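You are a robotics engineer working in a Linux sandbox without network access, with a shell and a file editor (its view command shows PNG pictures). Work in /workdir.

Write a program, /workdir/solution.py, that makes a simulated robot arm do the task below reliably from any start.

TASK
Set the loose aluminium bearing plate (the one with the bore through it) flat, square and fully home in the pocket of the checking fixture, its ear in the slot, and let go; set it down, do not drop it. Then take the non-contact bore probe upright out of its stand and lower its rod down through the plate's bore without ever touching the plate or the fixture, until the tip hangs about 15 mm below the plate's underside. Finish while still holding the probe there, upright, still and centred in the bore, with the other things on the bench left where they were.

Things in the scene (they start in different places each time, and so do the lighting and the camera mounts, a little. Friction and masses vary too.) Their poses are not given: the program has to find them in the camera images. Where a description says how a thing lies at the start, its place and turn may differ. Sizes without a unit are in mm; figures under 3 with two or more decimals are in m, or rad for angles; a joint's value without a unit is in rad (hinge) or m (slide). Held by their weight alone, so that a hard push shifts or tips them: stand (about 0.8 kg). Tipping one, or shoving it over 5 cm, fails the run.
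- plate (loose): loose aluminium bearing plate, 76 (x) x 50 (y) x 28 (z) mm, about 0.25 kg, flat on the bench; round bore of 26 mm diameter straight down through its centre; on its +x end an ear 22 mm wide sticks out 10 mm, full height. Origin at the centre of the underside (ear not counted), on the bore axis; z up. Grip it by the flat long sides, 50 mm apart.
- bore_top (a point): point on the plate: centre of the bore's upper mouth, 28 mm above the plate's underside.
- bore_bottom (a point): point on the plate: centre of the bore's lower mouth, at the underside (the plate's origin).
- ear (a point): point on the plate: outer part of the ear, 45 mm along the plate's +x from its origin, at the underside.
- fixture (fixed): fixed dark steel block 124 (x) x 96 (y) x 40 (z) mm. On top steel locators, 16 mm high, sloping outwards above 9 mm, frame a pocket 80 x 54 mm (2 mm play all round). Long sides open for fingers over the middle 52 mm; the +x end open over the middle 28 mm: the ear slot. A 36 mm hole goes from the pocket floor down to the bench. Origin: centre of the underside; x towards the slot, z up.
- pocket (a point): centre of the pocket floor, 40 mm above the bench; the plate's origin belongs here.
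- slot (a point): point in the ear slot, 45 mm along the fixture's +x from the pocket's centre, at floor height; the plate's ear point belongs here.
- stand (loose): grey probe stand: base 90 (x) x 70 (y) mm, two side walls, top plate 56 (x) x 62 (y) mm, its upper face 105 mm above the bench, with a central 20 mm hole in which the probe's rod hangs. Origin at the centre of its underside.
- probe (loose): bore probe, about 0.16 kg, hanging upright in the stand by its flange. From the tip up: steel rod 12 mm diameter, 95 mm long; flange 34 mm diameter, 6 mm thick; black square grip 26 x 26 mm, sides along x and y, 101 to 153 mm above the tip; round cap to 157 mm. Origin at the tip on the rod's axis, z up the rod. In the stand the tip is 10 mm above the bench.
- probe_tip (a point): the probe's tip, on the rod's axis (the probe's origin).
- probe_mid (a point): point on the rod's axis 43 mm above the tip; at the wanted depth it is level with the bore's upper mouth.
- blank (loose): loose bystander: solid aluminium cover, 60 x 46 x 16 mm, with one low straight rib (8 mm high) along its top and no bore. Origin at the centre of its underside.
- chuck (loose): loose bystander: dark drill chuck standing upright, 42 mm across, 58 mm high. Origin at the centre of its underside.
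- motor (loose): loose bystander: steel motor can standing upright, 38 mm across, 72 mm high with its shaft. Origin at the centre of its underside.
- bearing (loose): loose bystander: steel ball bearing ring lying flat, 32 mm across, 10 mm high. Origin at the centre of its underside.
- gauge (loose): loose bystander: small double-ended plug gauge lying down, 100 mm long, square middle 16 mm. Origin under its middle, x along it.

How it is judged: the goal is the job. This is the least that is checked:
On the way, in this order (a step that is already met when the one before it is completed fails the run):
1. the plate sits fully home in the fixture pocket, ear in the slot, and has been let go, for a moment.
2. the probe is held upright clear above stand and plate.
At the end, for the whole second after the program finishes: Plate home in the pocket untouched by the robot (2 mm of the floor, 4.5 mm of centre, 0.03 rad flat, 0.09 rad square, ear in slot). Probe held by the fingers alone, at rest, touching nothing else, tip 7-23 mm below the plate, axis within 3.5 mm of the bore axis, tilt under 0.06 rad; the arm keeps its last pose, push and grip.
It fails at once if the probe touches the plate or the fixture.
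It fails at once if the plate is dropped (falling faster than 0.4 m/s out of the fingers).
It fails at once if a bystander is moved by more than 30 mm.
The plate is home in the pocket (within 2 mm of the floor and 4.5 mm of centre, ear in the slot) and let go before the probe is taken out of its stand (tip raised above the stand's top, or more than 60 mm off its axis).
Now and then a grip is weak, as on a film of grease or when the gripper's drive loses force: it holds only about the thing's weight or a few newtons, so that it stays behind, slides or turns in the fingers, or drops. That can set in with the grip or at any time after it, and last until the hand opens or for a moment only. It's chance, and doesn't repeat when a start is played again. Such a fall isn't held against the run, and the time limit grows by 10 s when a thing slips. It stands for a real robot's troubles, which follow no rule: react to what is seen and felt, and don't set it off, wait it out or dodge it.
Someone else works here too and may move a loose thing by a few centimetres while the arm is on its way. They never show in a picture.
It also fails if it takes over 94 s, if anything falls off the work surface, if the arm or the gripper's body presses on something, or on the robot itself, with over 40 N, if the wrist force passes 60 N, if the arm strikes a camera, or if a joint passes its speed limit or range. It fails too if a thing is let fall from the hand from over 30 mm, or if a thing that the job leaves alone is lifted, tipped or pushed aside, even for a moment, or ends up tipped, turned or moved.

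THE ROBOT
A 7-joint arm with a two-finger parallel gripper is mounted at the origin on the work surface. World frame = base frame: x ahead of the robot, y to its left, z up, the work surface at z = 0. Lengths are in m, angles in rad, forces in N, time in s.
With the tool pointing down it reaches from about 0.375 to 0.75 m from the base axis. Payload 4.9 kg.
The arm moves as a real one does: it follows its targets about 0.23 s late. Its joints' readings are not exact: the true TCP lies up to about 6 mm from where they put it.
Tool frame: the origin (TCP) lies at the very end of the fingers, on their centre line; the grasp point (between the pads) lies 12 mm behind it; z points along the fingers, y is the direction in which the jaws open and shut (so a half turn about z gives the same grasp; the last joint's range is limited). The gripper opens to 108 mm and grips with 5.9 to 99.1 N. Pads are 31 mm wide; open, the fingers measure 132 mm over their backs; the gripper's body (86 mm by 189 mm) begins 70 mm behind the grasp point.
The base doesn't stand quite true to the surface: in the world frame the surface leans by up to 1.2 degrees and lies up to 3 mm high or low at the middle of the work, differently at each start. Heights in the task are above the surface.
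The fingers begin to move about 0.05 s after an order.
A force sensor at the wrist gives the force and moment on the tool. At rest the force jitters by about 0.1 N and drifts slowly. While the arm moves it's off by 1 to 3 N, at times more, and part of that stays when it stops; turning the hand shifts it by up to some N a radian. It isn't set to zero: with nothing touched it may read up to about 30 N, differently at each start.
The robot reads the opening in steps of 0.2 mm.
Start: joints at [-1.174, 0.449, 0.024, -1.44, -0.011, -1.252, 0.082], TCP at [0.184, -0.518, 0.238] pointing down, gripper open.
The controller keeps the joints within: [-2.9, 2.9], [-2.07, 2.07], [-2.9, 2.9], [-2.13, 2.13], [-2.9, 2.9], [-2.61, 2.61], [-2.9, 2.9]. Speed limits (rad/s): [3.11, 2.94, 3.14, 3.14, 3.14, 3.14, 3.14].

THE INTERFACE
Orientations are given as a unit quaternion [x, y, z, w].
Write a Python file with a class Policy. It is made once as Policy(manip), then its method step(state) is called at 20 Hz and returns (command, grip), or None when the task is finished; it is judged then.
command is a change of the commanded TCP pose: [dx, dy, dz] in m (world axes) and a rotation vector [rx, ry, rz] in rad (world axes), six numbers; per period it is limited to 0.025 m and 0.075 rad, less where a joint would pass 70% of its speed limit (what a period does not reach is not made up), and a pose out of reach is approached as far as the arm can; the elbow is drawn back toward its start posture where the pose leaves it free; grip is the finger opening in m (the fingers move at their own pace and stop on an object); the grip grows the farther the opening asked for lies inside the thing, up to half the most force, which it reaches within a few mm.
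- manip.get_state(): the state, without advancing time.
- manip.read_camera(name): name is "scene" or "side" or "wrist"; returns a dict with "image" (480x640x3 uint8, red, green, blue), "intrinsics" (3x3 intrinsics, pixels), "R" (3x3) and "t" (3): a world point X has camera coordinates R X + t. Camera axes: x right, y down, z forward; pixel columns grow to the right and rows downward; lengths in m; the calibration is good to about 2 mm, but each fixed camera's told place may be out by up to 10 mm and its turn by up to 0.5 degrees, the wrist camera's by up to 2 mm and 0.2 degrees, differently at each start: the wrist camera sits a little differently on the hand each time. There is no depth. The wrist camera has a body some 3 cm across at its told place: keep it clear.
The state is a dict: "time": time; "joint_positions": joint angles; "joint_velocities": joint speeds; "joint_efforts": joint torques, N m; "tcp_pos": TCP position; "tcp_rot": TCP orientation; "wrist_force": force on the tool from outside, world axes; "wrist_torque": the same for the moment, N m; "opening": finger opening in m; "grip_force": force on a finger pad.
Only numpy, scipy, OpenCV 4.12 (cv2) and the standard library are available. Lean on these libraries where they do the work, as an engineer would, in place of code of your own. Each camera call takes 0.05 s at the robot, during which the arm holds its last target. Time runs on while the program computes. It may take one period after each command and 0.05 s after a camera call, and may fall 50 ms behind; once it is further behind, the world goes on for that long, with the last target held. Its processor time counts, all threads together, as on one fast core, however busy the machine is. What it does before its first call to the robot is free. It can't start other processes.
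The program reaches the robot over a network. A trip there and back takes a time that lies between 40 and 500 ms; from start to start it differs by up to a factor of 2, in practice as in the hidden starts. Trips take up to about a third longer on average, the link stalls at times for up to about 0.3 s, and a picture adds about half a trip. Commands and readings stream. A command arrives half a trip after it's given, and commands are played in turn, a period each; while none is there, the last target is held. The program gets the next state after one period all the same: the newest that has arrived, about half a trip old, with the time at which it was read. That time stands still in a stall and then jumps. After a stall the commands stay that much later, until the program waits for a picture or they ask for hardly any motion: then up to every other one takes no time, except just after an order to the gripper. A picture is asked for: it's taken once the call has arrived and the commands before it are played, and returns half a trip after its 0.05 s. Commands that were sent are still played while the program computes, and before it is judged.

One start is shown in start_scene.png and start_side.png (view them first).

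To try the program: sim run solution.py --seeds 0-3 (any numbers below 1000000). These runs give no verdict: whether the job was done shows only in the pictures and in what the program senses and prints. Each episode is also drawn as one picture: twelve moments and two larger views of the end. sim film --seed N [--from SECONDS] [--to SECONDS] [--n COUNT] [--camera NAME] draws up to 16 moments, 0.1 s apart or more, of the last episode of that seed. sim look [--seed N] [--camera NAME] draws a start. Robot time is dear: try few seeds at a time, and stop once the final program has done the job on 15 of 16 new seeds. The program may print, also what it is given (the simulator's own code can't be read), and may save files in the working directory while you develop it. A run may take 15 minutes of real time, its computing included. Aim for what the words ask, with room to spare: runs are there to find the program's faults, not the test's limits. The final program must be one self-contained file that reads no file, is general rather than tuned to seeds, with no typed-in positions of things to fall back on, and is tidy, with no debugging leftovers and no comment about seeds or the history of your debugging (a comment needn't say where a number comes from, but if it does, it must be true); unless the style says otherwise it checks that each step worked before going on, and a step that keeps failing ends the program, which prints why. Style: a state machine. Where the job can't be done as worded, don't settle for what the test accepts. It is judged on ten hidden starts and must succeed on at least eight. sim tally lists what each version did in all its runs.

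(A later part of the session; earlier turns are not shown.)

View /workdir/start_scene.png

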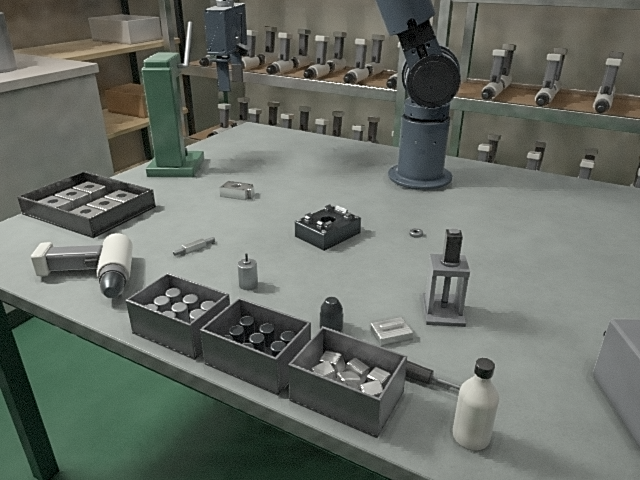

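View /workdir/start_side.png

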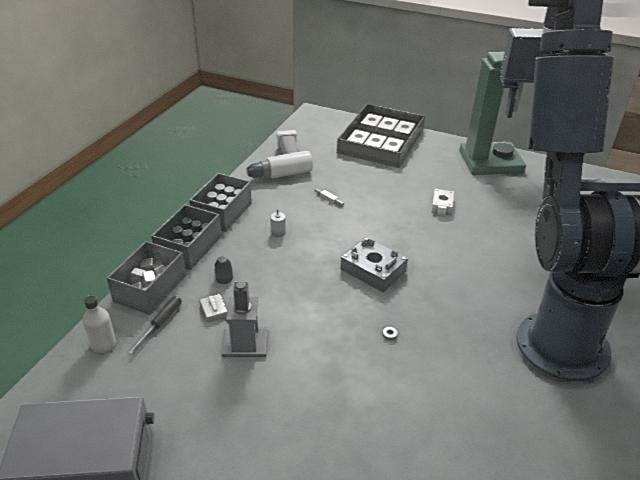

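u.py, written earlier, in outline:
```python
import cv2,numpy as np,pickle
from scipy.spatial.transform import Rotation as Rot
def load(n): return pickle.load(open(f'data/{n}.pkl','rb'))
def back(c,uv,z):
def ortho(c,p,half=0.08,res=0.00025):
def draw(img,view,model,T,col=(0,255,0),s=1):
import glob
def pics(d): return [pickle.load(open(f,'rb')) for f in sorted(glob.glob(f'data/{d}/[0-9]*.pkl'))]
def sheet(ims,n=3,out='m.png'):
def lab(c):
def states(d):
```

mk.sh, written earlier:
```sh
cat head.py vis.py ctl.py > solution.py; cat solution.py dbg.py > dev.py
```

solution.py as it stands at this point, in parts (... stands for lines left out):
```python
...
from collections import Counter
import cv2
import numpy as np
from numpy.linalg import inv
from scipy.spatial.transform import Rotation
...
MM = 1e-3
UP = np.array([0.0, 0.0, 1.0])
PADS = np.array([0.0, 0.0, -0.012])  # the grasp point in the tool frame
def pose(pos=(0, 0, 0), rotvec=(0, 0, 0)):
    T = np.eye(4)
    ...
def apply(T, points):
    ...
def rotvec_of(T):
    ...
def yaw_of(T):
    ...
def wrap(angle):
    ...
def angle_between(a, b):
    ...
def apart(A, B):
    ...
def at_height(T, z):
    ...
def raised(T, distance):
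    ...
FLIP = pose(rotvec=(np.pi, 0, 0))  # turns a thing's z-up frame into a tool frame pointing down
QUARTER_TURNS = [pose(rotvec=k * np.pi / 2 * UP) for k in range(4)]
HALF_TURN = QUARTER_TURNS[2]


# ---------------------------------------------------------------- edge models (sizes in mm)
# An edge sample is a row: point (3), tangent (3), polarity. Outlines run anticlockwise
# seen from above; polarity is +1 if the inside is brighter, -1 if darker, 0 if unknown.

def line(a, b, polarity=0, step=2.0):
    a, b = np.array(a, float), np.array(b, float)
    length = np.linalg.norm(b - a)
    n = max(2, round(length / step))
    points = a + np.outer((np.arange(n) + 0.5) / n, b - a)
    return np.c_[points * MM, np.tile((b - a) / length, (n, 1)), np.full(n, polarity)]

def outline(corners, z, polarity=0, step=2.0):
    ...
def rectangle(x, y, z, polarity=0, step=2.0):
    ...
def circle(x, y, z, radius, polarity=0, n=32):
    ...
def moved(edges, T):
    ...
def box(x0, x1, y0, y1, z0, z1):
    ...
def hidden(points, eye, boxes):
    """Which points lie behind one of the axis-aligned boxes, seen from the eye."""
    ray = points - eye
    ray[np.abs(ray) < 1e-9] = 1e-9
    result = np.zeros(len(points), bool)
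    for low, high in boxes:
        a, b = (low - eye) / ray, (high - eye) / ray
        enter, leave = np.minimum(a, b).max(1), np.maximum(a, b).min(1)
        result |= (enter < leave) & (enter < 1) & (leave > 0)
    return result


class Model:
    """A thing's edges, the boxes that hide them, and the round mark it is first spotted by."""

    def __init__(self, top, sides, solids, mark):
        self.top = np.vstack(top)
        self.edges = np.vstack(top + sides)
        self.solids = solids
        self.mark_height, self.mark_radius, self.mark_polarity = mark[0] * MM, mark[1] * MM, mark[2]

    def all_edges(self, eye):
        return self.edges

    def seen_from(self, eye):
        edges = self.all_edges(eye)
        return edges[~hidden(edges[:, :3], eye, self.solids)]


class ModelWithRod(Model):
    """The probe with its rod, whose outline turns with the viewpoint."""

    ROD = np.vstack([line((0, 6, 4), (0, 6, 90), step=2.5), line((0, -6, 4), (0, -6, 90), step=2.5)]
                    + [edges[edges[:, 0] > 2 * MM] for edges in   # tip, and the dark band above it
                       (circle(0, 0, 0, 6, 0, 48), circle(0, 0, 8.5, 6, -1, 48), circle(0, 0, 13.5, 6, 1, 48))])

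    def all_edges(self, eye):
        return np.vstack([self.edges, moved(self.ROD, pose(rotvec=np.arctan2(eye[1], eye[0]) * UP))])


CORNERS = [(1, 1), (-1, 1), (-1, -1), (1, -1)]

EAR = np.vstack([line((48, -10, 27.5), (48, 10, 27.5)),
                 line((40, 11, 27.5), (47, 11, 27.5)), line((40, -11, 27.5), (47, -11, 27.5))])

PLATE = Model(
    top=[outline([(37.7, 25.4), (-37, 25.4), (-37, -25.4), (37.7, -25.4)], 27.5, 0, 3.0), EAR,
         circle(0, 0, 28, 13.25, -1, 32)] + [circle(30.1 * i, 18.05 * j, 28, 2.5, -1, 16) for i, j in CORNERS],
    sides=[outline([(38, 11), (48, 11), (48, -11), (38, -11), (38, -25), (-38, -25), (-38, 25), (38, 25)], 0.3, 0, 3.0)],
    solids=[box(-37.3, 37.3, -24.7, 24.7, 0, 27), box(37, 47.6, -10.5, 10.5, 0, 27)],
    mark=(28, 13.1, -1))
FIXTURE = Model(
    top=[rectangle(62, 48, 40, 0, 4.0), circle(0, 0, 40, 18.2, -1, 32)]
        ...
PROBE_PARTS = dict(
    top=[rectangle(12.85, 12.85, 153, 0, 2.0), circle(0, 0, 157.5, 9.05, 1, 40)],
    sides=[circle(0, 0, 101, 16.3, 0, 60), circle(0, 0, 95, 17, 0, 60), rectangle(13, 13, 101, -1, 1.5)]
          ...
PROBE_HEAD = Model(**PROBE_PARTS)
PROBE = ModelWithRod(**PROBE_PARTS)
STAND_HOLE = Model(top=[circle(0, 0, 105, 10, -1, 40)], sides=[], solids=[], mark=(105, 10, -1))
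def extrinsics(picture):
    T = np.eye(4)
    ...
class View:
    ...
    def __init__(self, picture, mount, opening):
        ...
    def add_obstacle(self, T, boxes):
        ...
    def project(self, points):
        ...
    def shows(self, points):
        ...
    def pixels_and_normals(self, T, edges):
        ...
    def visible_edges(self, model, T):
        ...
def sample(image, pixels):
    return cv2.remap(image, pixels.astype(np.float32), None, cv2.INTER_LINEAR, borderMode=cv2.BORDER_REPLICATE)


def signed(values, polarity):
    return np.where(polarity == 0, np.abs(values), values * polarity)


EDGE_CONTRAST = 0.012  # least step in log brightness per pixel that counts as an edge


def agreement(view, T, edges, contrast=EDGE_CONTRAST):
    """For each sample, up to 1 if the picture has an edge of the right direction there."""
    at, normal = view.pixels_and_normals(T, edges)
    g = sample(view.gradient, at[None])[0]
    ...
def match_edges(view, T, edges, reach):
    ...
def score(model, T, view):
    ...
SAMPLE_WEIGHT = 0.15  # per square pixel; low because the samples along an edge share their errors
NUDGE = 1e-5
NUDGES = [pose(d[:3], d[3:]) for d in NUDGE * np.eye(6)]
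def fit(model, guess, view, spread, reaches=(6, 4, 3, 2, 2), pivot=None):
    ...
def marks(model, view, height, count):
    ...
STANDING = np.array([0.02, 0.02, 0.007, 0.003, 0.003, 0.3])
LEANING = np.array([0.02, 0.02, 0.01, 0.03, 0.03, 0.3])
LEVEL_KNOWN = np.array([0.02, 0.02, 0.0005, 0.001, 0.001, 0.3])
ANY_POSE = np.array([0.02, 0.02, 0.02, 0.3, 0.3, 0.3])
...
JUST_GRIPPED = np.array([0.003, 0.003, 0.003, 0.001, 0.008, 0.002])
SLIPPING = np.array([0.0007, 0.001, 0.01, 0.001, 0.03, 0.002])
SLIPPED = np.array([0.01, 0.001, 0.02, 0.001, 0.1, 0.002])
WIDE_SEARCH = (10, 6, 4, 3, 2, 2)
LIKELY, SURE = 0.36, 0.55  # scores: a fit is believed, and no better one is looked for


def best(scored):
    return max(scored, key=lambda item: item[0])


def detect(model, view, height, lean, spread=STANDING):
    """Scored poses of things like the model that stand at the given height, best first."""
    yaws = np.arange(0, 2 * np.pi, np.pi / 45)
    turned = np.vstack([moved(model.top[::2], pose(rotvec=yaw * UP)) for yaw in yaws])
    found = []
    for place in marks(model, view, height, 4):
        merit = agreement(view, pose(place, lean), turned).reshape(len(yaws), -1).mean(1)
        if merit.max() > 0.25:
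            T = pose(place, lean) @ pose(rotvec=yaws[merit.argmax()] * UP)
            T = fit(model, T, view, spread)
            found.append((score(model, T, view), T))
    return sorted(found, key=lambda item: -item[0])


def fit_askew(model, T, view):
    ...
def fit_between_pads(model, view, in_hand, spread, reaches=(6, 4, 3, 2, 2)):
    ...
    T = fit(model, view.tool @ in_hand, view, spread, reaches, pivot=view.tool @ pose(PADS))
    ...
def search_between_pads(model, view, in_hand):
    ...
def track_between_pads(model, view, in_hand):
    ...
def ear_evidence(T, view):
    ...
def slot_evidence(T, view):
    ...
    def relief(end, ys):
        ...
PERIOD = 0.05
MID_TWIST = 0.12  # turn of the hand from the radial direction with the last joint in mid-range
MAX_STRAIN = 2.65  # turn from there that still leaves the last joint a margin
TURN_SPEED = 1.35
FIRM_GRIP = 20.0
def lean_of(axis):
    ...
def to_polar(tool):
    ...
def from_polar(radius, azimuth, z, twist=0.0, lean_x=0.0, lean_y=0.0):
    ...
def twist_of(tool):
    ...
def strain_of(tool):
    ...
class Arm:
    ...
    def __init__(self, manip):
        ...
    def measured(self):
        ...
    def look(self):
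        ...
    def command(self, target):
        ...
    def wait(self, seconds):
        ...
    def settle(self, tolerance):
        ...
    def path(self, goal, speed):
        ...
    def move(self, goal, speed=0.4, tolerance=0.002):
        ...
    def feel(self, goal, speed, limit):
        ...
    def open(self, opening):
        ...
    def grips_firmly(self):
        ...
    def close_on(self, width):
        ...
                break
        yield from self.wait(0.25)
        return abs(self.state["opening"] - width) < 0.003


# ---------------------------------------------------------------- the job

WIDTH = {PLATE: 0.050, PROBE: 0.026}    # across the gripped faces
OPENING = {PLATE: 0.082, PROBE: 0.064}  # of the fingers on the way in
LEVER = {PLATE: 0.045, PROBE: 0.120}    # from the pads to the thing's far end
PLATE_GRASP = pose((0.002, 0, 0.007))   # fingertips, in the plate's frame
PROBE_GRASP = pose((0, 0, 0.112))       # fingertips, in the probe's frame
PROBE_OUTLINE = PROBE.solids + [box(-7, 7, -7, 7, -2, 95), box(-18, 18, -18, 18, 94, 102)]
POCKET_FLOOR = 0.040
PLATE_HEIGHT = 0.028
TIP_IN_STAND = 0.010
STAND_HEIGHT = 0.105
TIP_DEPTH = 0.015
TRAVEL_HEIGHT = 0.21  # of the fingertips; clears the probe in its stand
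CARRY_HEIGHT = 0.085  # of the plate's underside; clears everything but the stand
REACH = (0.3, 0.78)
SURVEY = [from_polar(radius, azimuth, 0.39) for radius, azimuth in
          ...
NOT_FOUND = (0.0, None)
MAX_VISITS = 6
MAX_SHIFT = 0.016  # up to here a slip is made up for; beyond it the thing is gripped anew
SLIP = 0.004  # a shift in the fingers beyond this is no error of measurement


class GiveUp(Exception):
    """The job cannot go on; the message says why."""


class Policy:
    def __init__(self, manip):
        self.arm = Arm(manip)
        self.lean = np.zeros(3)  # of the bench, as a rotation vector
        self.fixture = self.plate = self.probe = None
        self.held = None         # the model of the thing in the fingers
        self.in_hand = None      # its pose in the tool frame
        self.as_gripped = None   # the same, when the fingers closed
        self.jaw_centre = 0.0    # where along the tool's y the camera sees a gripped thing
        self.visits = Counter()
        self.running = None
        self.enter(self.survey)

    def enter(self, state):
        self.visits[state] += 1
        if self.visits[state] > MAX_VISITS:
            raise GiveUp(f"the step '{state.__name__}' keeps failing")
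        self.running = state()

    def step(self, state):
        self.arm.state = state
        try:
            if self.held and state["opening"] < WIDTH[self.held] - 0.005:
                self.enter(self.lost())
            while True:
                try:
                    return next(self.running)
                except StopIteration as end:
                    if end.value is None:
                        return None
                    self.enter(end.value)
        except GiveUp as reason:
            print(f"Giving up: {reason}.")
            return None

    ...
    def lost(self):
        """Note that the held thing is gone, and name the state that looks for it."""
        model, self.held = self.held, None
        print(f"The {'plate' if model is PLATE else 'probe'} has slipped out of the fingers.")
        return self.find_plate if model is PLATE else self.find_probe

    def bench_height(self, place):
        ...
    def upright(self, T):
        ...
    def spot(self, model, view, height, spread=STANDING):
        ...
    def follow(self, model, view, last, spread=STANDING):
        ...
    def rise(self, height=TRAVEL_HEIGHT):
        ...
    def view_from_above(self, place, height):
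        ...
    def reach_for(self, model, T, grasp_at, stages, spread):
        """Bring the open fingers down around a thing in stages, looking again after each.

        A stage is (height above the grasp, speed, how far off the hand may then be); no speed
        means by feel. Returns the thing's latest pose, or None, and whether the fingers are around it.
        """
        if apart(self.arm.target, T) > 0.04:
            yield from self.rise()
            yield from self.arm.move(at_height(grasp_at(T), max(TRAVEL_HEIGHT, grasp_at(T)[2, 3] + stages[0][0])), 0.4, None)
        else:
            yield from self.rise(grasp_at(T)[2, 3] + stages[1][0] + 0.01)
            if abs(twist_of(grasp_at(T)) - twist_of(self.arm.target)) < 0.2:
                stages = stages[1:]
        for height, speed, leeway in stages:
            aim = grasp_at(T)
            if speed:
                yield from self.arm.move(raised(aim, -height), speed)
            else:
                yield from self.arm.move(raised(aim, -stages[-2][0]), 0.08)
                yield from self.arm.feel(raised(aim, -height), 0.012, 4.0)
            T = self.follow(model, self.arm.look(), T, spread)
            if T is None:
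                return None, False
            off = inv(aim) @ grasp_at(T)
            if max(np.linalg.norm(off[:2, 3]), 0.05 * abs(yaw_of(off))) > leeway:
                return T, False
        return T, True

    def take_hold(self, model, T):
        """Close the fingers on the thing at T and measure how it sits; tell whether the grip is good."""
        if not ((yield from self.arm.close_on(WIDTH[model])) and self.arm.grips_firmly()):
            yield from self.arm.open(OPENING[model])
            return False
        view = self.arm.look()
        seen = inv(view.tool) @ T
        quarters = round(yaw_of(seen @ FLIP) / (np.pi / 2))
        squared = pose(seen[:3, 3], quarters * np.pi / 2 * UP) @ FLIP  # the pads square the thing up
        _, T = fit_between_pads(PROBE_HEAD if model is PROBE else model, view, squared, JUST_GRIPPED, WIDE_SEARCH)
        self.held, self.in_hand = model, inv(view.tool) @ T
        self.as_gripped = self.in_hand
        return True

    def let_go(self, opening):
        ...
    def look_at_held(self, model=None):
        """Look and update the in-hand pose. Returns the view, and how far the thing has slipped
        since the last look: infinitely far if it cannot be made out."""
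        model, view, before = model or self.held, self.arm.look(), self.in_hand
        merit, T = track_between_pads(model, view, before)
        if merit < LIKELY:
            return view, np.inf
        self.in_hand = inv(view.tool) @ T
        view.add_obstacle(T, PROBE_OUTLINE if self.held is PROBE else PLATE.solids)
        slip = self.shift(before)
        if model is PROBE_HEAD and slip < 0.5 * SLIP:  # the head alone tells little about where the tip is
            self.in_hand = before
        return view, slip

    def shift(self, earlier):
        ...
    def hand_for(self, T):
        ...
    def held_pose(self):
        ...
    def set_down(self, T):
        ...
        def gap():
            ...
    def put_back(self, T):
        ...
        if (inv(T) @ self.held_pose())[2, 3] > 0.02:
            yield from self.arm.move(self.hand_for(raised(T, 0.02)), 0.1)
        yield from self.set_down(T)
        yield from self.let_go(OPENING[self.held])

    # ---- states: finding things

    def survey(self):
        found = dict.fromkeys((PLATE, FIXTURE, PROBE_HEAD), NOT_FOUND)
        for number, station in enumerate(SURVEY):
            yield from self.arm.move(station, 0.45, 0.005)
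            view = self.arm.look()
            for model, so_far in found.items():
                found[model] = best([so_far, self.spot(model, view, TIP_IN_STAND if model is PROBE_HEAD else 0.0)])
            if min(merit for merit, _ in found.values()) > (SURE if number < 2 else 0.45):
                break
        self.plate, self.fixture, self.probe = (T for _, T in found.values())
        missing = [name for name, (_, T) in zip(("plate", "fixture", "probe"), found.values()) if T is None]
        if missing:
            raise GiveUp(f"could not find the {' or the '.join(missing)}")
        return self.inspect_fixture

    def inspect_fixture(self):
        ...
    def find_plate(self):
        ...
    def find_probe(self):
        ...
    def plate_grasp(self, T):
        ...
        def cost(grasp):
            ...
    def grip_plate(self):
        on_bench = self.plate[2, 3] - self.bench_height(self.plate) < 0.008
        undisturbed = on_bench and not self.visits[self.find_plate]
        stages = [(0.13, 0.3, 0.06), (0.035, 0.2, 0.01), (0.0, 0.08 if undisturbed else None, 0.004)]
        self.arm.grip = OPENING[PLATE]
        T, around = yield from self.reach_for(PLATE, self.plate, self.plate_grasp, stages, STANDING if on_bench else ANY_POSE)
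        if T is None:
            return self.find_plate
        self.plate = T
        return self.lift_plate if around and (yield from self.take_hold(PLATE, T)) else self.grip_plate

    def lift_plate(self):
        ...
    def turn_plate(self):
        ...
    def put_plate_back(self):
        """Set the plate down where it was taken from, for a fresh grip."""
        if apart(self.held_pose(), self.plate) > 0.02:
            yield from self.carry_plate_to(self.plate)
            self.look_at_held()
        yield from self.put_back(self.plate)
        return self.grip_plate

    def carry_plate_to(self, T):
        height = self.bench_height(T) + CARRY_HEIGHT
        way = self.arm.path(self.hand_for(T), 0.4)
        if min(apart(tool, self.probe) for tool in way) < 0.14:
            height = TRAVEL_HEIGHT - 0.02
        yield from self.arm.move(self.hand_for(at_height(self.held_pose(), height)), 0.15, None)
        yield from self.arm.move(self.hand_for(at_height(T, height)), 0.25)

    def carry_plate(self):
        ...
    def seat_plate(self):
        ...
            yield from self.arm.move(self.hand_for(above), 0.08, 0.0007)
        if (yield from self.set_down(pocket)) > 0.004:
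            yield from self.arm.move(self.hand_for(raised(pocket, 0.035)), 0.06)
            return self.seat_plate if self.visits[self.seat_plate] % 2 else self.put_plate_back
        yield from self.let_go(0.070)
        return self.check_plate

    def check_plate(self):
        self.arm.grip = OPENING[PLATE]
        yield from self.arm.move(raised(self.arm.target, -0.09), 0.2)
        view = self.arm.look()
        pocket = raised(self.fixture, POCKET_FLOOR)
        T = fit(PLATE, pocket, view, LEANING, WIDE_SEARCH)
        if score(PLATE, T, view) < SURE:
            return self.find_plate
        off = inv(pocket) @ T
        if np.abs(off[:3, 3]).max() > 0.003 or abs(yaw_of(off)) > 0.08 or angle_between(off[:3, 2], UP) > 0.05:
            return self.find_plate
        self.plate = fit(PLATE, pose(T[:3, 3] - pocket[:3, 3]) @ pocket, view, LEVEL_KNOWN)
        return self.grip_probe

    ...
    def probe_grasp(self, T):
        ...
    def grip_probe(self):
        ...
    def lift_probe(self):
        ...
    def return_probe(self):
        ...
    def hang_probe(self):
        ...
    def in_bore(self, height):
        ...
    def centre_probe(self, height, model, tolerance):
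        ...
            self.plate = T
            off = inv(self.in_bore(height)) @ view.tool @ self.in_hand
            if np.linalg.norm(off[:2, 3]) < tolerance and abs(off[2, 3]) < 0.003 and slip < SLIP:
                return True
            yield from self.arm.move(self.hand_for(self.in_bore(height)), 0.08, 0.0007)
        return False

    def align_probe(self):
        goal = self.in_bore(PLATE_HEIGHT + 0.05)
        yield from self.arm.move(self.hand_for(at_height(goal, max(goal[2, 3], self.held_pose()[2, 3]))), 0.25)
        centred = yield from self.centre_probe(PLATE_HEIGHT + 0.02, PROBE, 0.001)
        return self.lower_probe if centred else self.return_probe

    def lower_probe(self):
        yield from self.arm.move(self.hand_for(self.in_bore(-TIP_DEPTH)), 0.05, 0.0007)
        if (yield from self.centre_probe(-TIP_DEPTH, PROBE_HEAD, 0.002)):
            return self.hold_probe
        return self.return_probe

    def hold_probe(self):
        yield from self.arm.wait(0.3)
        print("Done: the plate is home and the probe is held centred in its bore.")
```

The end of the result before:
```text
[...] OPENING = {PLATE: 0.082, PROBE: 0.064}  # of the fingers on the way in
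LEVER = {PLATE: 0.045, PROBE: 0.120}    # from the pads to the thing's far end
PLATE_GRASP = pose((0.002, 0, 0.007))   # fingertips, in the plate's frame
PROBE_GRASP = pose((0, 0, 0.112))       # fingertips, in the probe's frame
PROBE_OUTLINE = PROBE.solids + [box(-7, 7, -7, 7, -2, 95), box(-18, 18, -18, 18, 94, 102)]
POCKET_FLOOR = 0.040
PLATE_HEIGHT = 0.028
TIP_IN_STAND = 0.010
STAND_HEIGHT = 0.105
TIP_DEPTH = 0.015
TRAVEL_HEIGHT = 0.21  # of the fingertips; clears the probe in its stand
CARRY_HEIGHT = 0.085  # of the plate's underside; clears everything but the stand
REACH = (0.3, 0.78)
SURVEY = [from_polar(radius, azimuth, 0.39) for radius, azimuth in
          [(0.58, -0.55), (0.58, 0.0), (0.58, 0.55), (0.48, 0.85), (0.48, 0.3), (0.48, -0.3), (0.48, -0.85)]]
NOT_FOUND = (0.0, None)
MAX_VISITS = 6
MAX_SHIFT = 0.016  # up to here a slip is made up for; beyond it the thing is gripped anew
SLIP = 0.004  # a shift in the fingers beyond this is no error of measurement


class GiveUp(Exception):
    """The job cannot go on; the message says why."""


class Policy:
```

```bash
cd /workdir; python3 - <<'E'
def between(a,b,new):
    global s
    i=s.index(a); j=s.index(b,i) if b else len(s); s=s[:i]+new+s[j:]
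def rep(a,b):
    global s
    assert a in s,a; s=s.replace(a,b)
s=open('vis.py').read()
rep('''0 if unknown.
''','''0 if unknown.
# Sizes are those that show in the pictures, so chamfers put some a little off the nominal ones.
''')
rep('''    sides=[outline([(38, 11), (48, 11), (48, -11), (38, -11), (38, -25), (-38, -25), (-38, 25), (38, 25)], 0.3, 0, 3.0)],''','''    sides=[outline([(38, 11), (48, 11), (48, -11), (38, -11), (38, -25), (-38, -25), (-38, 25), (38, 25)],
                   0.3, 0, 3.0)],''')
rep("least step in log brightness per pixel","least relative step in brightness per pixel")
rep('''    """A thing's edges, the boxes that hide them, and the round mark it is first spotted by."""''','''    """A thing's edges, the boxes that hide them, and the round mark (height, radius, polarity) it is spotted by."""''')
rep('''def best(scored):
''','''def best(scored):
    """The (score, pose) pair with the highest score."""
''')
rep('''def detect(model, view, height, lean, spread=STANDING):''','''def detect(model, view, height, lean, spread):''')
open('vis.py','w').write(s)
s=open('ctl.py').read()
rep('''            yield from self.arm.move(at_height(grasp_at(T), max(TRAVEL_HEIGHT, grasp_at(T)[2, 3] + stages[0][0])), 0.4, None)
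''','''            height = max(TRAVEL_HEIGHT, grasp_at(T)[2, 3] + stages[0][0])
            yield from self.arm.move(at_height(grasp_at(T), height), 0.4, None)
''')
rep('''        T, around = yield from self.reach_for(PLATE, self.plate, self.plate_grasp, stages, STANDING if on_bench else ANY_POSE)
''','''        spread = STANDING if on_bench else ANY_POSE
        T, around = yield from self.reach_for(PLATE, self.plate, self.plate_grasp, stages, spread)
''')
rep('''        self.running = state()
''','''        if self.visits[state] > 1:
            self.report(f"'{state.__name__}', try {self.visits[state]}")
        self.running = state()

    def report(self, text):
        print(f"{self.arm.state['time']:5.1f} s: {text}.")
''')
rep('''print(f"Giving up: {reason}.")''','''self.report(f"giving up: {reason}")''')
rep('''print(f"The {'plate' if model is PLATE else 'probe'} has slipped out of the fingers.")''','''self.report(f"the {NAME[model]} has slipped out of the fingers")''')
rep("WIDTH = {PLATE",'NAME = {PLATE: "plate", FIXTURE: "fixture", PROBE: "probe", PROBE_HEAD: "probe"}\nWIDTH = {PLATE')
rep('''[name for name, (_, T) in zip(("plate", "fixture", "probe"), found.values()) if T is None]''','''[NAME[model] for model, (_, T) in found.items() if T is None]''')
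rep('''            yield from self.arm.open(OPENING[model])
            return False''','''            self.report(f"no firm grip on the {NAME[model]}")
            yield from self.arm.open(OPENING[model])
            return False''')
rep('''        if merit < LIKELY:
            return view, np.inf''','''        if not self.arm.grips_firmly():
            self.report(f"the grip on the {NAME[model]} is weak")
        if merit < LIKELY:
            self.report(f"the {NAME[model]} cannot be made out between the fingers")
            return view, np.inf''')
rep('''        if model is PROBE_HEAD and slip <''','''        if slip > SLIP:
            self.report(f"the {NAME[model]} has slipped by {slip / MM:.0f} mm")
        if model is PROBE_HEAD and slip <''')
between("    def hold_probe(","",'''    def hold_probe(self):
        """Let the arm come to rest; the job ends here."""
        yield from self.arm.wait(0.3)
        tip = inv(self.plate) @ self.arm.measured() @ self.in_hand
        self.report(f"done: the tip hangs {-tip[2, 3] / MM:.1f} mm below the plate, "
                    f"{np.hypot(*tip[:2, 3]) / MM:.1f} mm off the bore's axis, "
                    f"tilted by {angle_between(tip[:3, 2], UP):.3f} rad")
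''')
rep('''    def check_plate(self):
''','''    def check_plate(self):
        """Draw the hand back and see that the plate lies home: centred, down, square and flat."""
''')
rep('''    def align_probe(self):
''','''    def align_probe(self):
        """Carry the probe over the plate and centre its tip above the bore."""
''')
rep('''    def lower_probe(self):
''','''    def lower_probe(self):
        """Lower the rod along the bore's axis, and check it at full depth."""
''')
rep('''    def survey(self):
''','''    def survey(self):
        """Look over the bench from high up until plate, fixture and probe are all found."""
''')
rep('''    def carry_plate_to(self, T):
''','''    def carry_plate_to(self, T):
        """Bring the held plate above T: low, unless the way passes the stand."""
''')
rep('''        self.held = None         # the model''','''        self.held = None         # the model''')
rep("self.fixture = self.plate = self.probe = None\n","self.fixture = self.plate = self.probe = None  # where each was last seen at rest\n")
rep('''class Policy:
''','''class Policy:
    """survey > inspect_fixture > grip_plate > lift_plate > carry_plate > seat_plate > check_plate
    > grip_probe > lift_probe > align_probe > lower_probe > hold_probe.

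    The other states (find_, turn_, put_plate_back, return_, hang_) lead back to a fresh grip.
    """

''')
open('ctl.py','w').write(s)
E
sh mk.sh; awk 'length>120' solution.py; wc -l solution.py; python3 -m pyflakes solution.py 2>&1 | head; sim run solution.py --seeds 100-107
```

```text
1013 solution.py
seed 100: ran (49.52 s, 0.79 s of it while the program computed)
  peaks (forces smoothed over 0.04 s; joint_speed as a share of its limit): {'wrist_N': 10.47, 'joint_speed': 0.41}
  printed:
     14.7 s: no firm grip on the plate.
     15.1 s: 'grip_plate', try 2.
     48.1 s: done: the tip hangs 14.8 mm below the plate, 0.1 mm off the bore's axis, tilted by 0.001 rad.
seed 101: ran (54.09 s, 0.54 s of it while the program computed)
  peaks (forces smoothed over 0.04 s; joint_speed as a share of its limit): {'wrist_N': 7.84, 'joint_speed': 0.4}
  printed:
     17.6 s: 'grip_plate', try 2.
     24.9 s: 'lift_plate', try 2.
     52.7 s: done: the tip hangs 15.0 mm below the plate, 0.2 mm off the bore's axis, tilted by 0.000 rad.
seed 102: ran (45.77 s, 0.63 s of it while the program computed)
  peaks (forces smoothed over 0.04 s; joint_speed as a share of its limit): {'wrist_N': 9.99, 'joint_speed': 0.41}; upsets: ['plate was moved 26 mm at 8.4 s']
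  printed:
     44.4 s: done: the tip hangs 15.0 mm below the plate, 0.3 mm off the bore's axis, tilted by 0.000 rad.
seed 103: ran (49.37 s, 0.91 s of it while the program computed)
  peaks (forces smoothed over 0.04 s; joint_speed as a share of its limit): {'wrist_N': 3.43, 'joint_speed': 0.39}; upsets: ['plate was moved 18 mm at 11.1 s']
  printed:
     47.9 s: done: the tip hangs 14.5 mm below the plate, 0.3 mm off the bore's axis, tilted by 0.001 rad.
seed 104: ran (44.13 s, 0.61 s of it while the program computed)
  peaks (forces smoothed over 0.04 s; joint_speed as a share of its limit): {'wrist_N': 9.72, 'joint_speed': 0.32}
  printed:
     42.7 s: done: the tip hangs 14.6 mm below the plate, 0.5 mm off the bore's axis, tilted by 0.001 rad.
seed 105: ran (43.89 s, 0.42 s of it while the program computed)
  peaks (forces smoothed over 0.04 s; joint_speed as a share of its limit): {'wrist_N': 9.94, 'joint_speed': 0.31}; upsets: ['plate was moved 29 mm at 7.4 s']
  printed:
     42.3 s: done: the tip hangs 14.9 mm below the plate, 0.2 mm off the bore's axis, tilted by 0.000 rad.
seed 106: ran (48.64 s, 0.72 s of it while the program computed)
  peaks (forces smoothed over 0.04 s; joint_speed as a share of its limit): {'wrist_N': 6.12, 'joint_speed': 0.28}
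  printed:
     47.2 s: done: the tip hangs 15.0 mm below the plate, 0.1 mm off the bore's axis, tilted by 0.000 rad.
seed 107: ran (46.03 s, 0.78 s of it while the program computed)
  peaks (forces smoothed over 0.04 s; joint_speed as a share of its limit): {'wrist_N': 10.98, 'joint_speed': 0.21}
  printed:
     44.6 s: done: the tip hangs 15.2 mm below the plate, 0.7 mm off the bore's axis, tilted by 0.001 rad.
seed 100 drawn, picture: /workdir/pics/film_31_100.png
seed 101 drawn, picture: /workdir/pics/film_31_101.png
seed 102 drawn, picture: /workdir/pics/film_31_102.png
seed 103 drawn, picture: /workdir/pics/film_31_103.png
seed 104 drawn, picture: /workdir/pics/film_31_104.png
seed 105 drawn, picture: /workdir/pics/film_31_105.png
seed 106 drawn, picture: /workdir/pics/film_31_106.png
seed 107 drawn, picture: /workdir/pics/film_31_107.png
8 run
```

```bash
cd /workdir; sim run solution.py --seeds 108-115; python3 -c "
from u import *
import glob
sheet([cv2.imread(glob.glob(f'pics/film_*_{s}.png')[0])[675:1125,:600] for s in range(100,116)],4)"
```

View /workdir/m.png

```text
seed 108: ran (61.04 s, 0.88 s of it while the program computed)
  peaks (forces smoothed over 0.04 s; joint_speed as a share of its limit): {'wrist_N': 12.64, 'joint_speed': 0.4}; upsets: ['plate was moved 27 mm at 10.4 s']
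  printed:
     21.4 s: 'grip_plate', try 2.
     29.1 s: 'lift_plate', try 2.
     59.6 s: done: the tip hangs 15.0 mm below the plate, 0.3 mm off the bore's axis, tilted by 0.000 rad.
seed 109: ran (48.1 s, 0.78 s of it while the program computed)
  peaks (forces smoothed over 0.04 s; joint_speed as a share of its limit): {'wrist_N': 13.2, 'joint_speed': 0.41}
  printed:
     46.6 s: done: the tip hangs 15.0 mm below the plate, 0.2 mm off the bore's axis, tilted by 0.000 rad.
seed 110: ran (45.63 s, 0.82 s of it while the program computed)
  peaks (forces smoothed over 0.04 s; joint_speed as a share of its limit): {'wrist_N': 4.08, 'joint_speed': 0.23}
  printed:
     44.2 s: done: the tip hangs 15.2 mm below the plate, 0.3 mm off the bore's axis, tilted by 0.000 rad.
seed 111: ran (60.25 s, 0.71 s of it while the program computed)
  peaks (forces smoothed over 0.04 s; joint_speed as a share of its limit): {'wrist_N': 12.44, 'joint_speed': 0.4}
  printed:
     20.8 s: 'grip_plate', try 2.
     28.4 s: 'lift_plate', try 2.
     58.8 s: done: the tip hangs 14.8 mm below the plate, 0.4 mm off the bore's axis, tilted by 0.001 rad.
seed 112: ran (45.06 s, 0.75 s of it while the program computed)
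  peaks (forces smoothed over 0.04 s; joint_speed as a share of its limit): {'wrist_N': 9.29, 'joint_speed': 0.23}
  printed:
     43.5 s: done: the tip hangs 14.8 mm below the plate, 0.2 mm off the bore's axis, tilted by 0.000 rad.
seed 113: ran (59.62 s, 0.87 s of it while the program computed)
  peaks (forces smoothed over 0.04 s; joint_speed as a share of its limit): {'wrist_N': 12.04, 'joint_speed': 0.4}
  printed:
     21.2 s: 'grip_plate', try 2.
     28.4 s: 'lift_plate', try 2.
     58.2 s: done: the tip hangs 14.9 mm below the plate, 0.3 mm off the bore's axis, tilted by 0.000 rad.
seed 114: ran (49.18 s, 0.9 s of it while the program computed)
  peaks (forces smoothed over 0.04 s; joint_speed as a share of its limit): {'wrist_N': 6.94, 'joint_speed': 0.4}
  printed:
     47.8 s: done: the tip hangs 15.3 mm below the plate, 0.0 mm off the bore's axis, tilted by 0.000 rad.
seed 115: ran (47.33 s, 0.85 s of it while the program computed)
  peaks (forces smoothed over 0.04 s; joint_speed as a share of its limit): {'wrist_N': 5.54, 'joint_speed': 0.27}
  printed:
     45.9 s: done: the tip hangs 15.1 mm below the plate, 0.3 mm off the bore's axis, tilted by 0.000 rad.
seed 108 drawn, picture: /workdir/pics/film_39_108.png
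seed 109 drawn, picture: /workdir/pics/film_39_109.png
seed 110 drawn, picture: /workdir/pics/film_39_110.png
seed 111 drawn, picture: /workdir/pics/film_39_111.png
seed 112 drawn, picture: /workdir/pics/film_39_112.png
seed 113 drawn, picture: /workdir/pics/film_39_113.png
seed 114 drawn, picture: /workdir/pics/film_39_114.png
seed 115 drawn, picture: /workdir/pics/film_39_115.png
8 run
```

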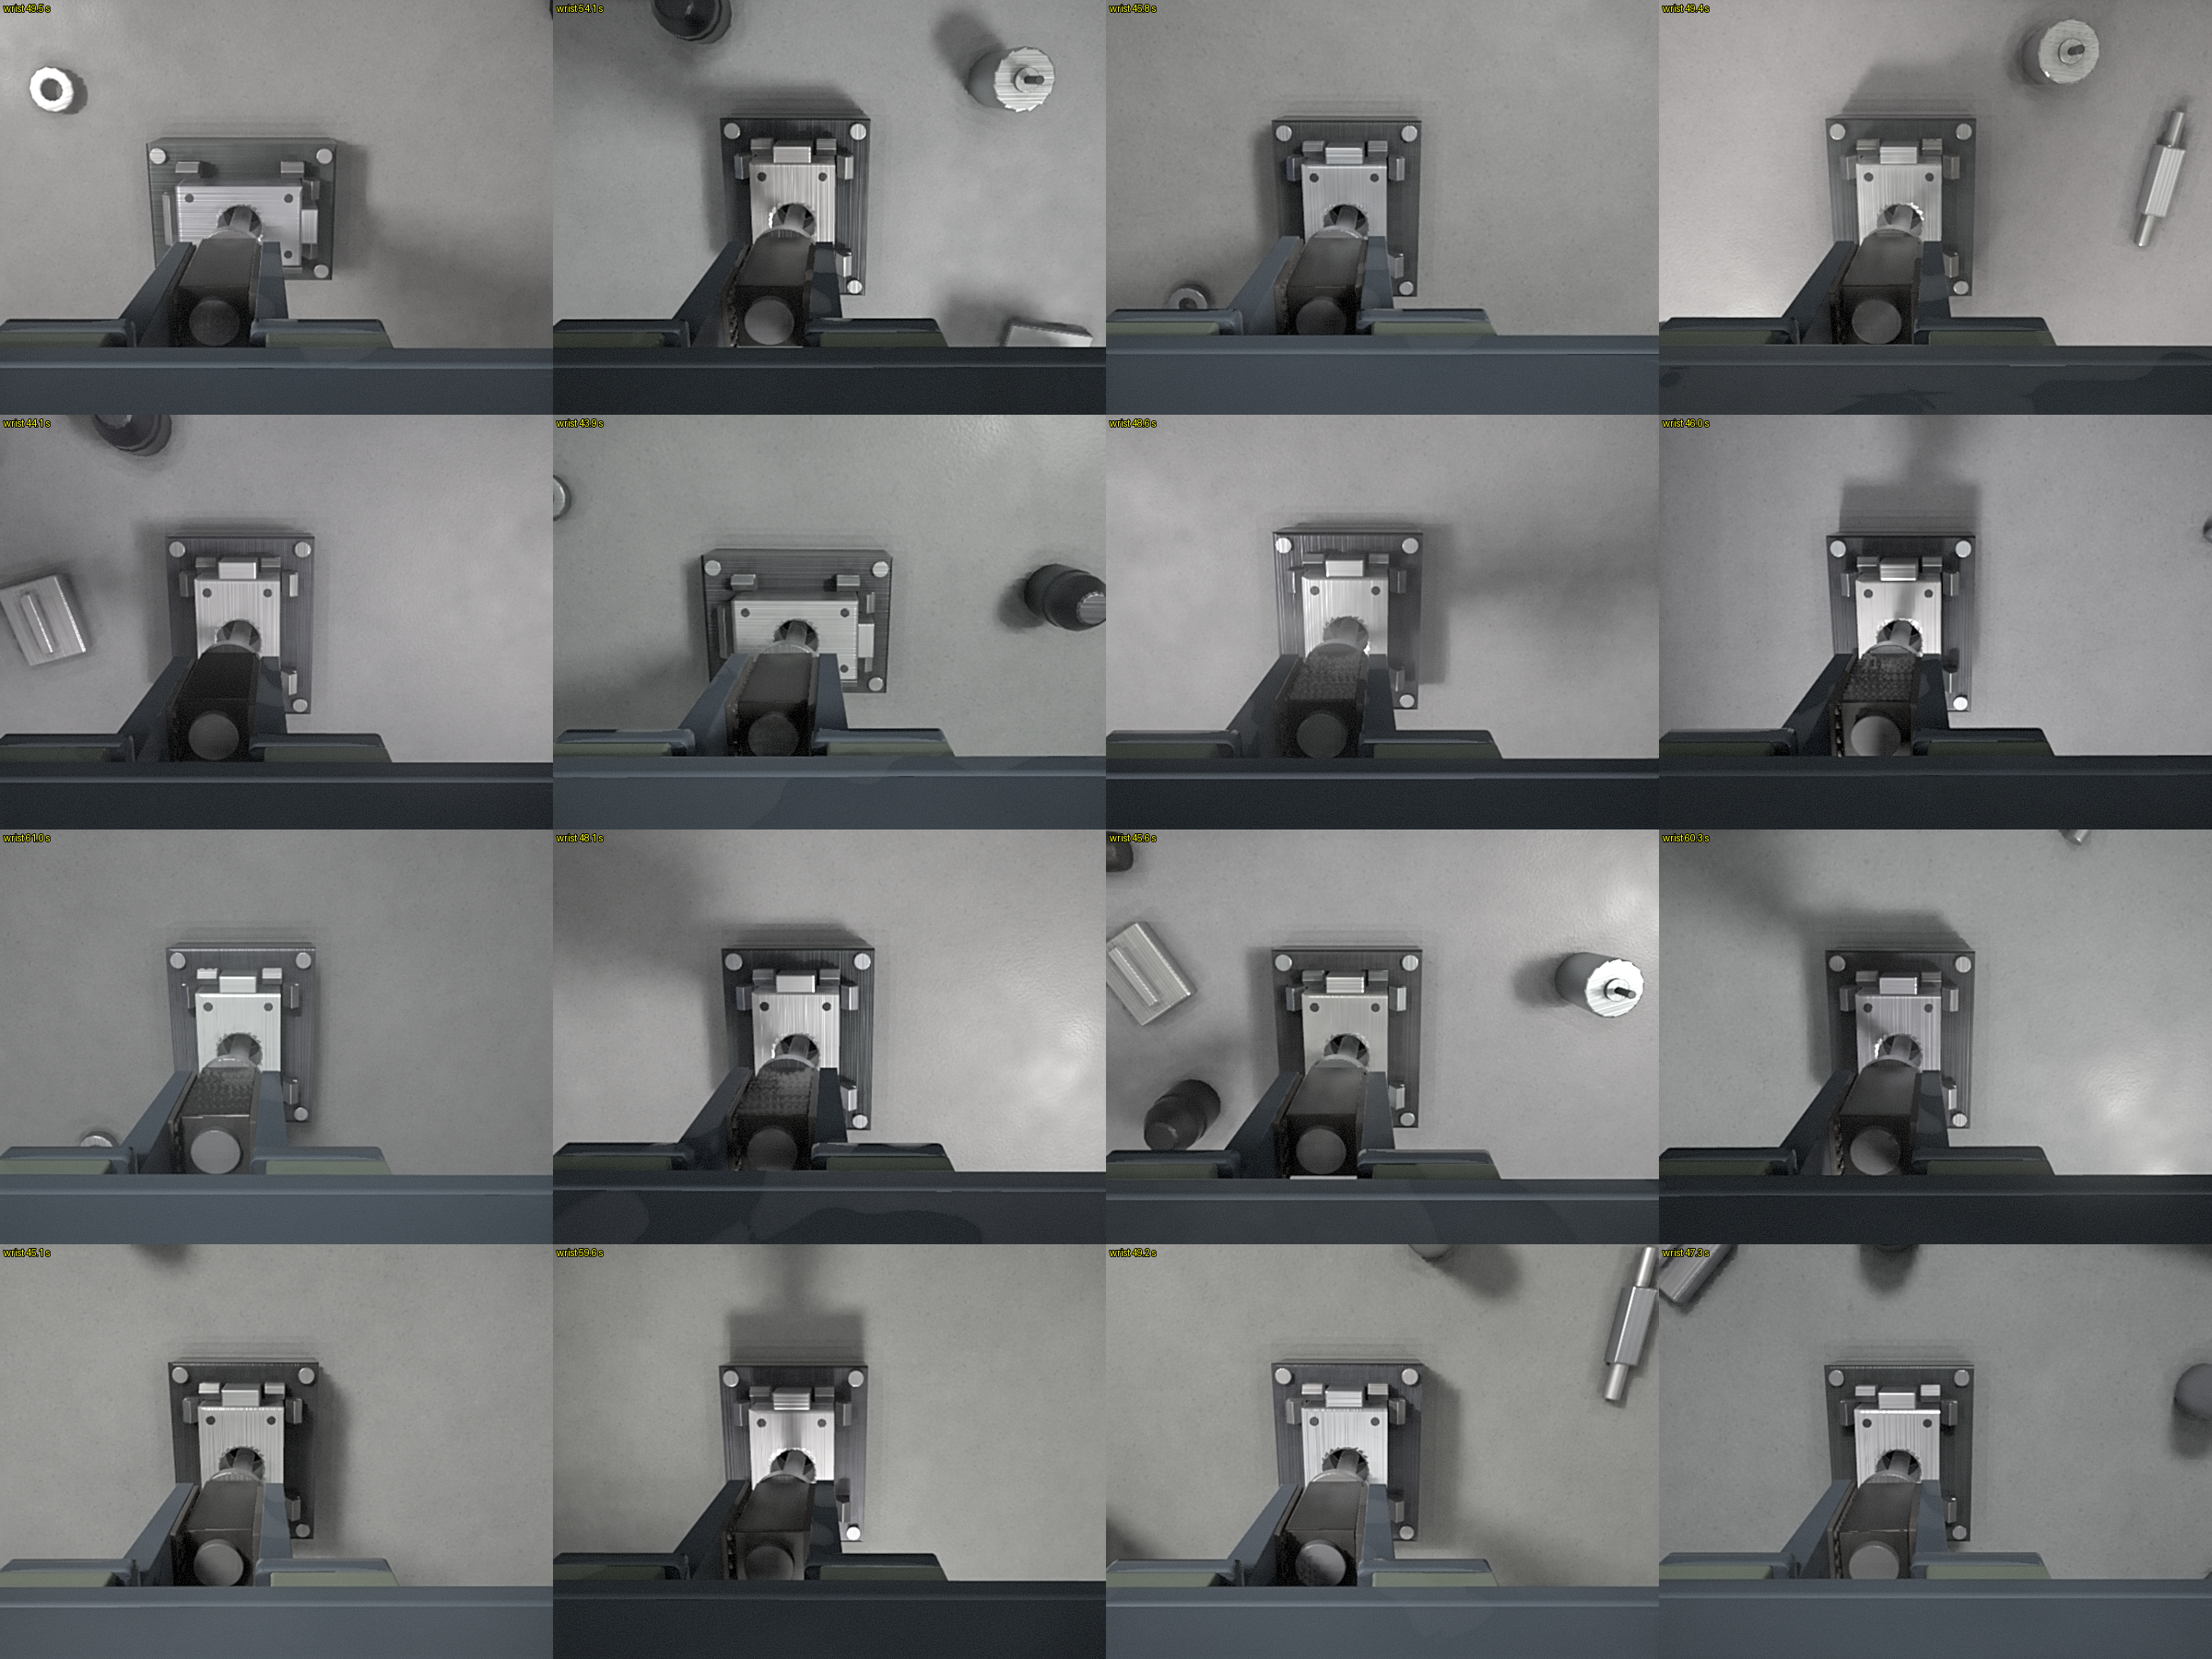

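```bash
cd /workdir; sim tally | cut -c1-220 | tail -40; for s in 101 108 111 113; do sim film --seed $s --from 12 --to 27 --n 4 --camera wrist; done > f.txt; cat f.txt; python3 -c "
from u import *
import re
I=[cv2.imread(p) for p in re.findall(r'/workdir/\S+png',open('f.txt').read())]
cv2.imwrite('m.png',np.vstack(I))"; grep -nE "seed|open\(.*['\"]|pickle" solution.py
```

View /workdir/m.png

```text
versions 1-1: 1 runs
version 2, p1.py: 4 runs, on seeds 1-4; peak wrist force 2 N, highest fall 0 mm, largest shift of a thing to be left alone 0 mm
version 3, p2.py: 1 runs, on seeds 3; peak wrist force 60 N, highest fall 0 mm, largest shift of a thing to be left alone 0 mm
version 4, p2.py: 1 runs, on seeds 3; peak wrist force 13 N, highest fall 0 mm, largest shift of a thing to be left alone 0 mm
version 5, dev.py: 2 runs, on seeds 1-2; peak wrist force 22 N, highest fall 0 mm, largest shift of a thing to be left alone 0 mm
version 6, dev2.py: 4 runs, on seeds 10-13; peak wrist force 18 N, highest fall 0 mm, largest shift of a thing to be left alone 0 mm
version 7, dev2.py: 2 runs, on seeds 11-12; peak wrist force 14 N, highest fall 0 mm, largest shift of a thing to be left alone 0 mm
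version 8, dev.py: 4 runs, on seeds 14-17; peak wrist force 11 N, highest fall 0 mm, largest shift of a thing to be left alone 0 mm
version 9, i1.py: 1 runs, on seeds 15; peak wrist force 18 N, highest fall 0 mm, largest shift of a thing to be left alone 0 mm
version 10, i2.py: 1 runs, on seeds 16; peak wrist force 2 N, highest fall 0 mm, largest shift of a thing to be left alone 0 mm
version 11, i1.py: 1 runs, on seeds 15; peak wrist force 15 N, highest fall 1 mm, largest shift of a thing to be left alone 0 mm
version 12, i2.py: 1 runs, on seeds 16; peak wrist force 23 N, highest fall 1 mm, largest shift of a thing to be left alone 0 mm
version 13, solution.py as it stands: 16 runs, on seeds 100-115; peak wrist force 13 N, highest fall 0 mm, largest shift of a thing to be left alone 0 mm
picture: /workdir/pics/part_0_101.png
picture: /workdir/pics/part_1_108.png
picture: /workdir/pics/part_2_111.png
picture: /workdir/pics/part_3_113.png
```

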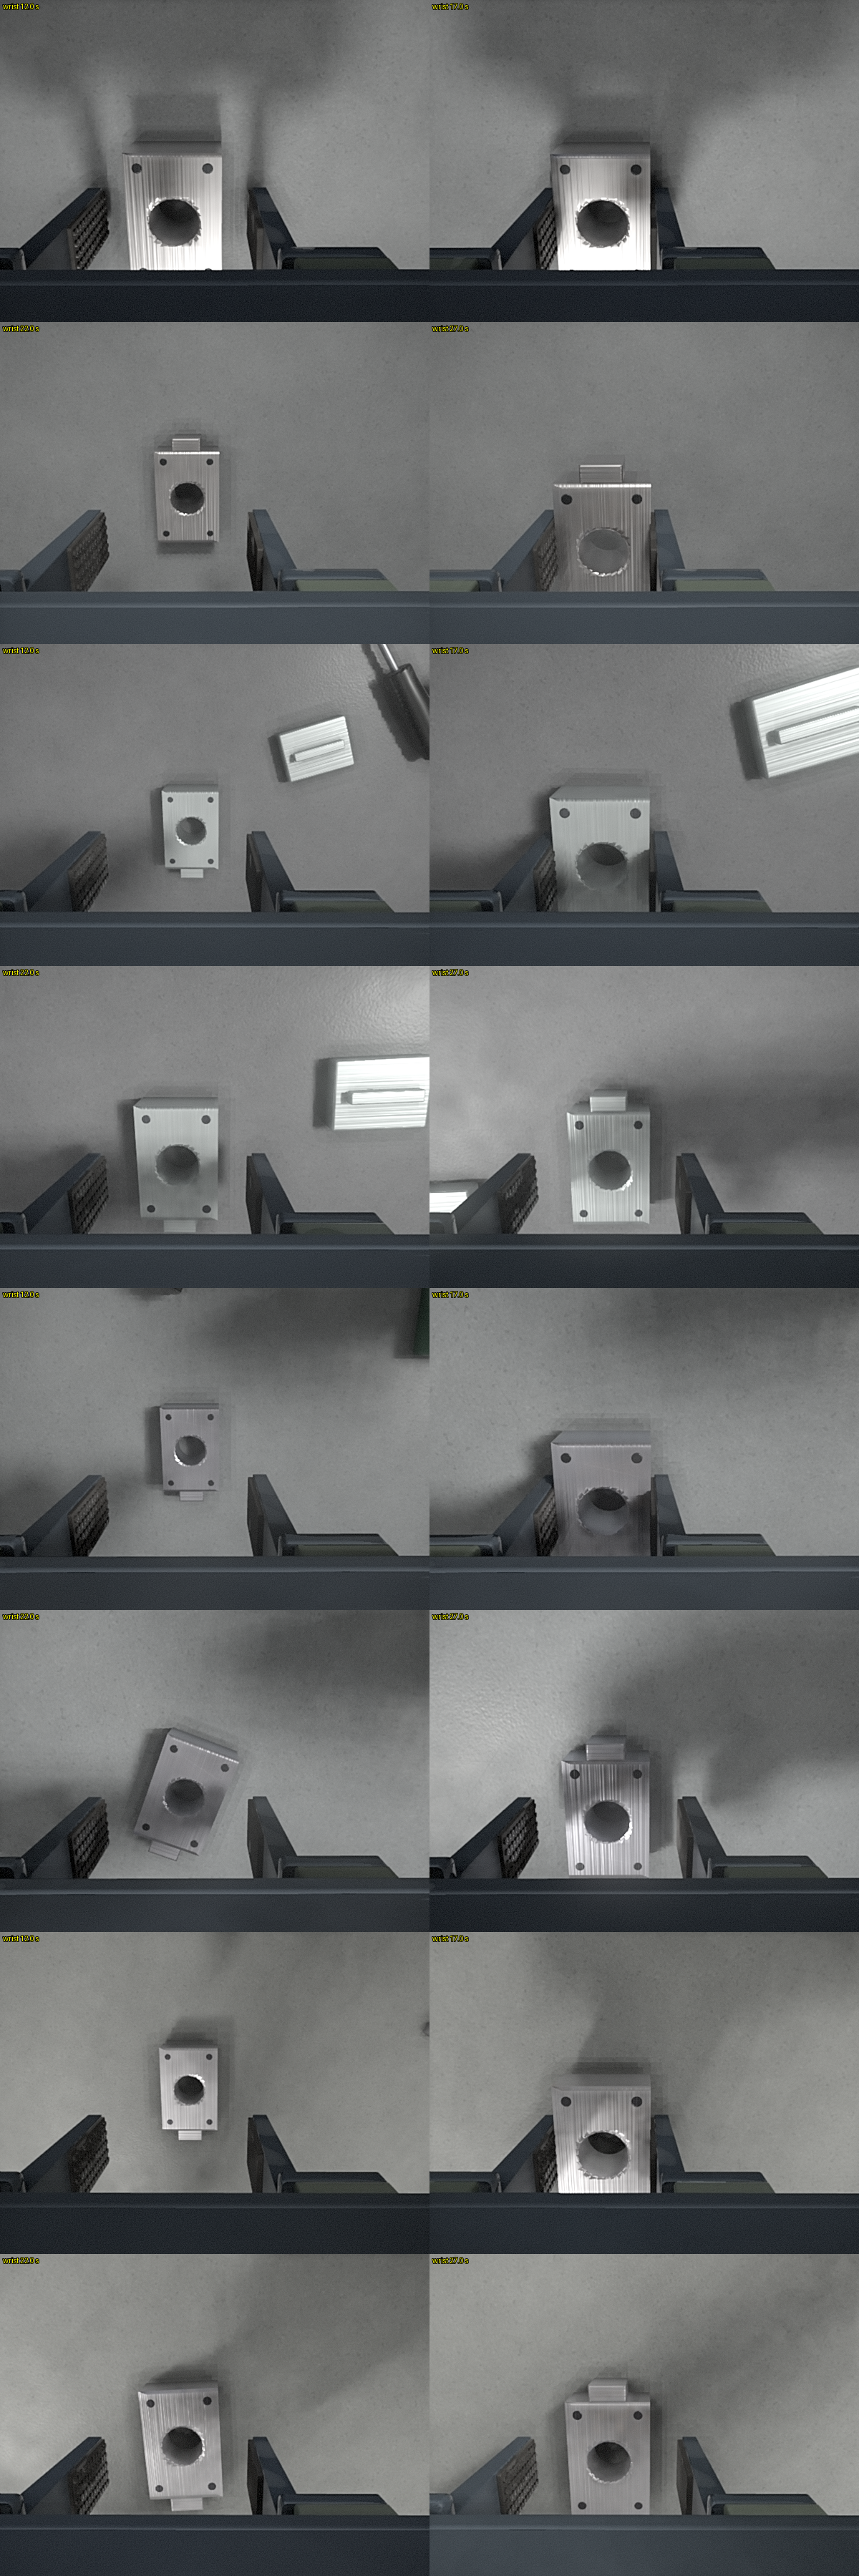

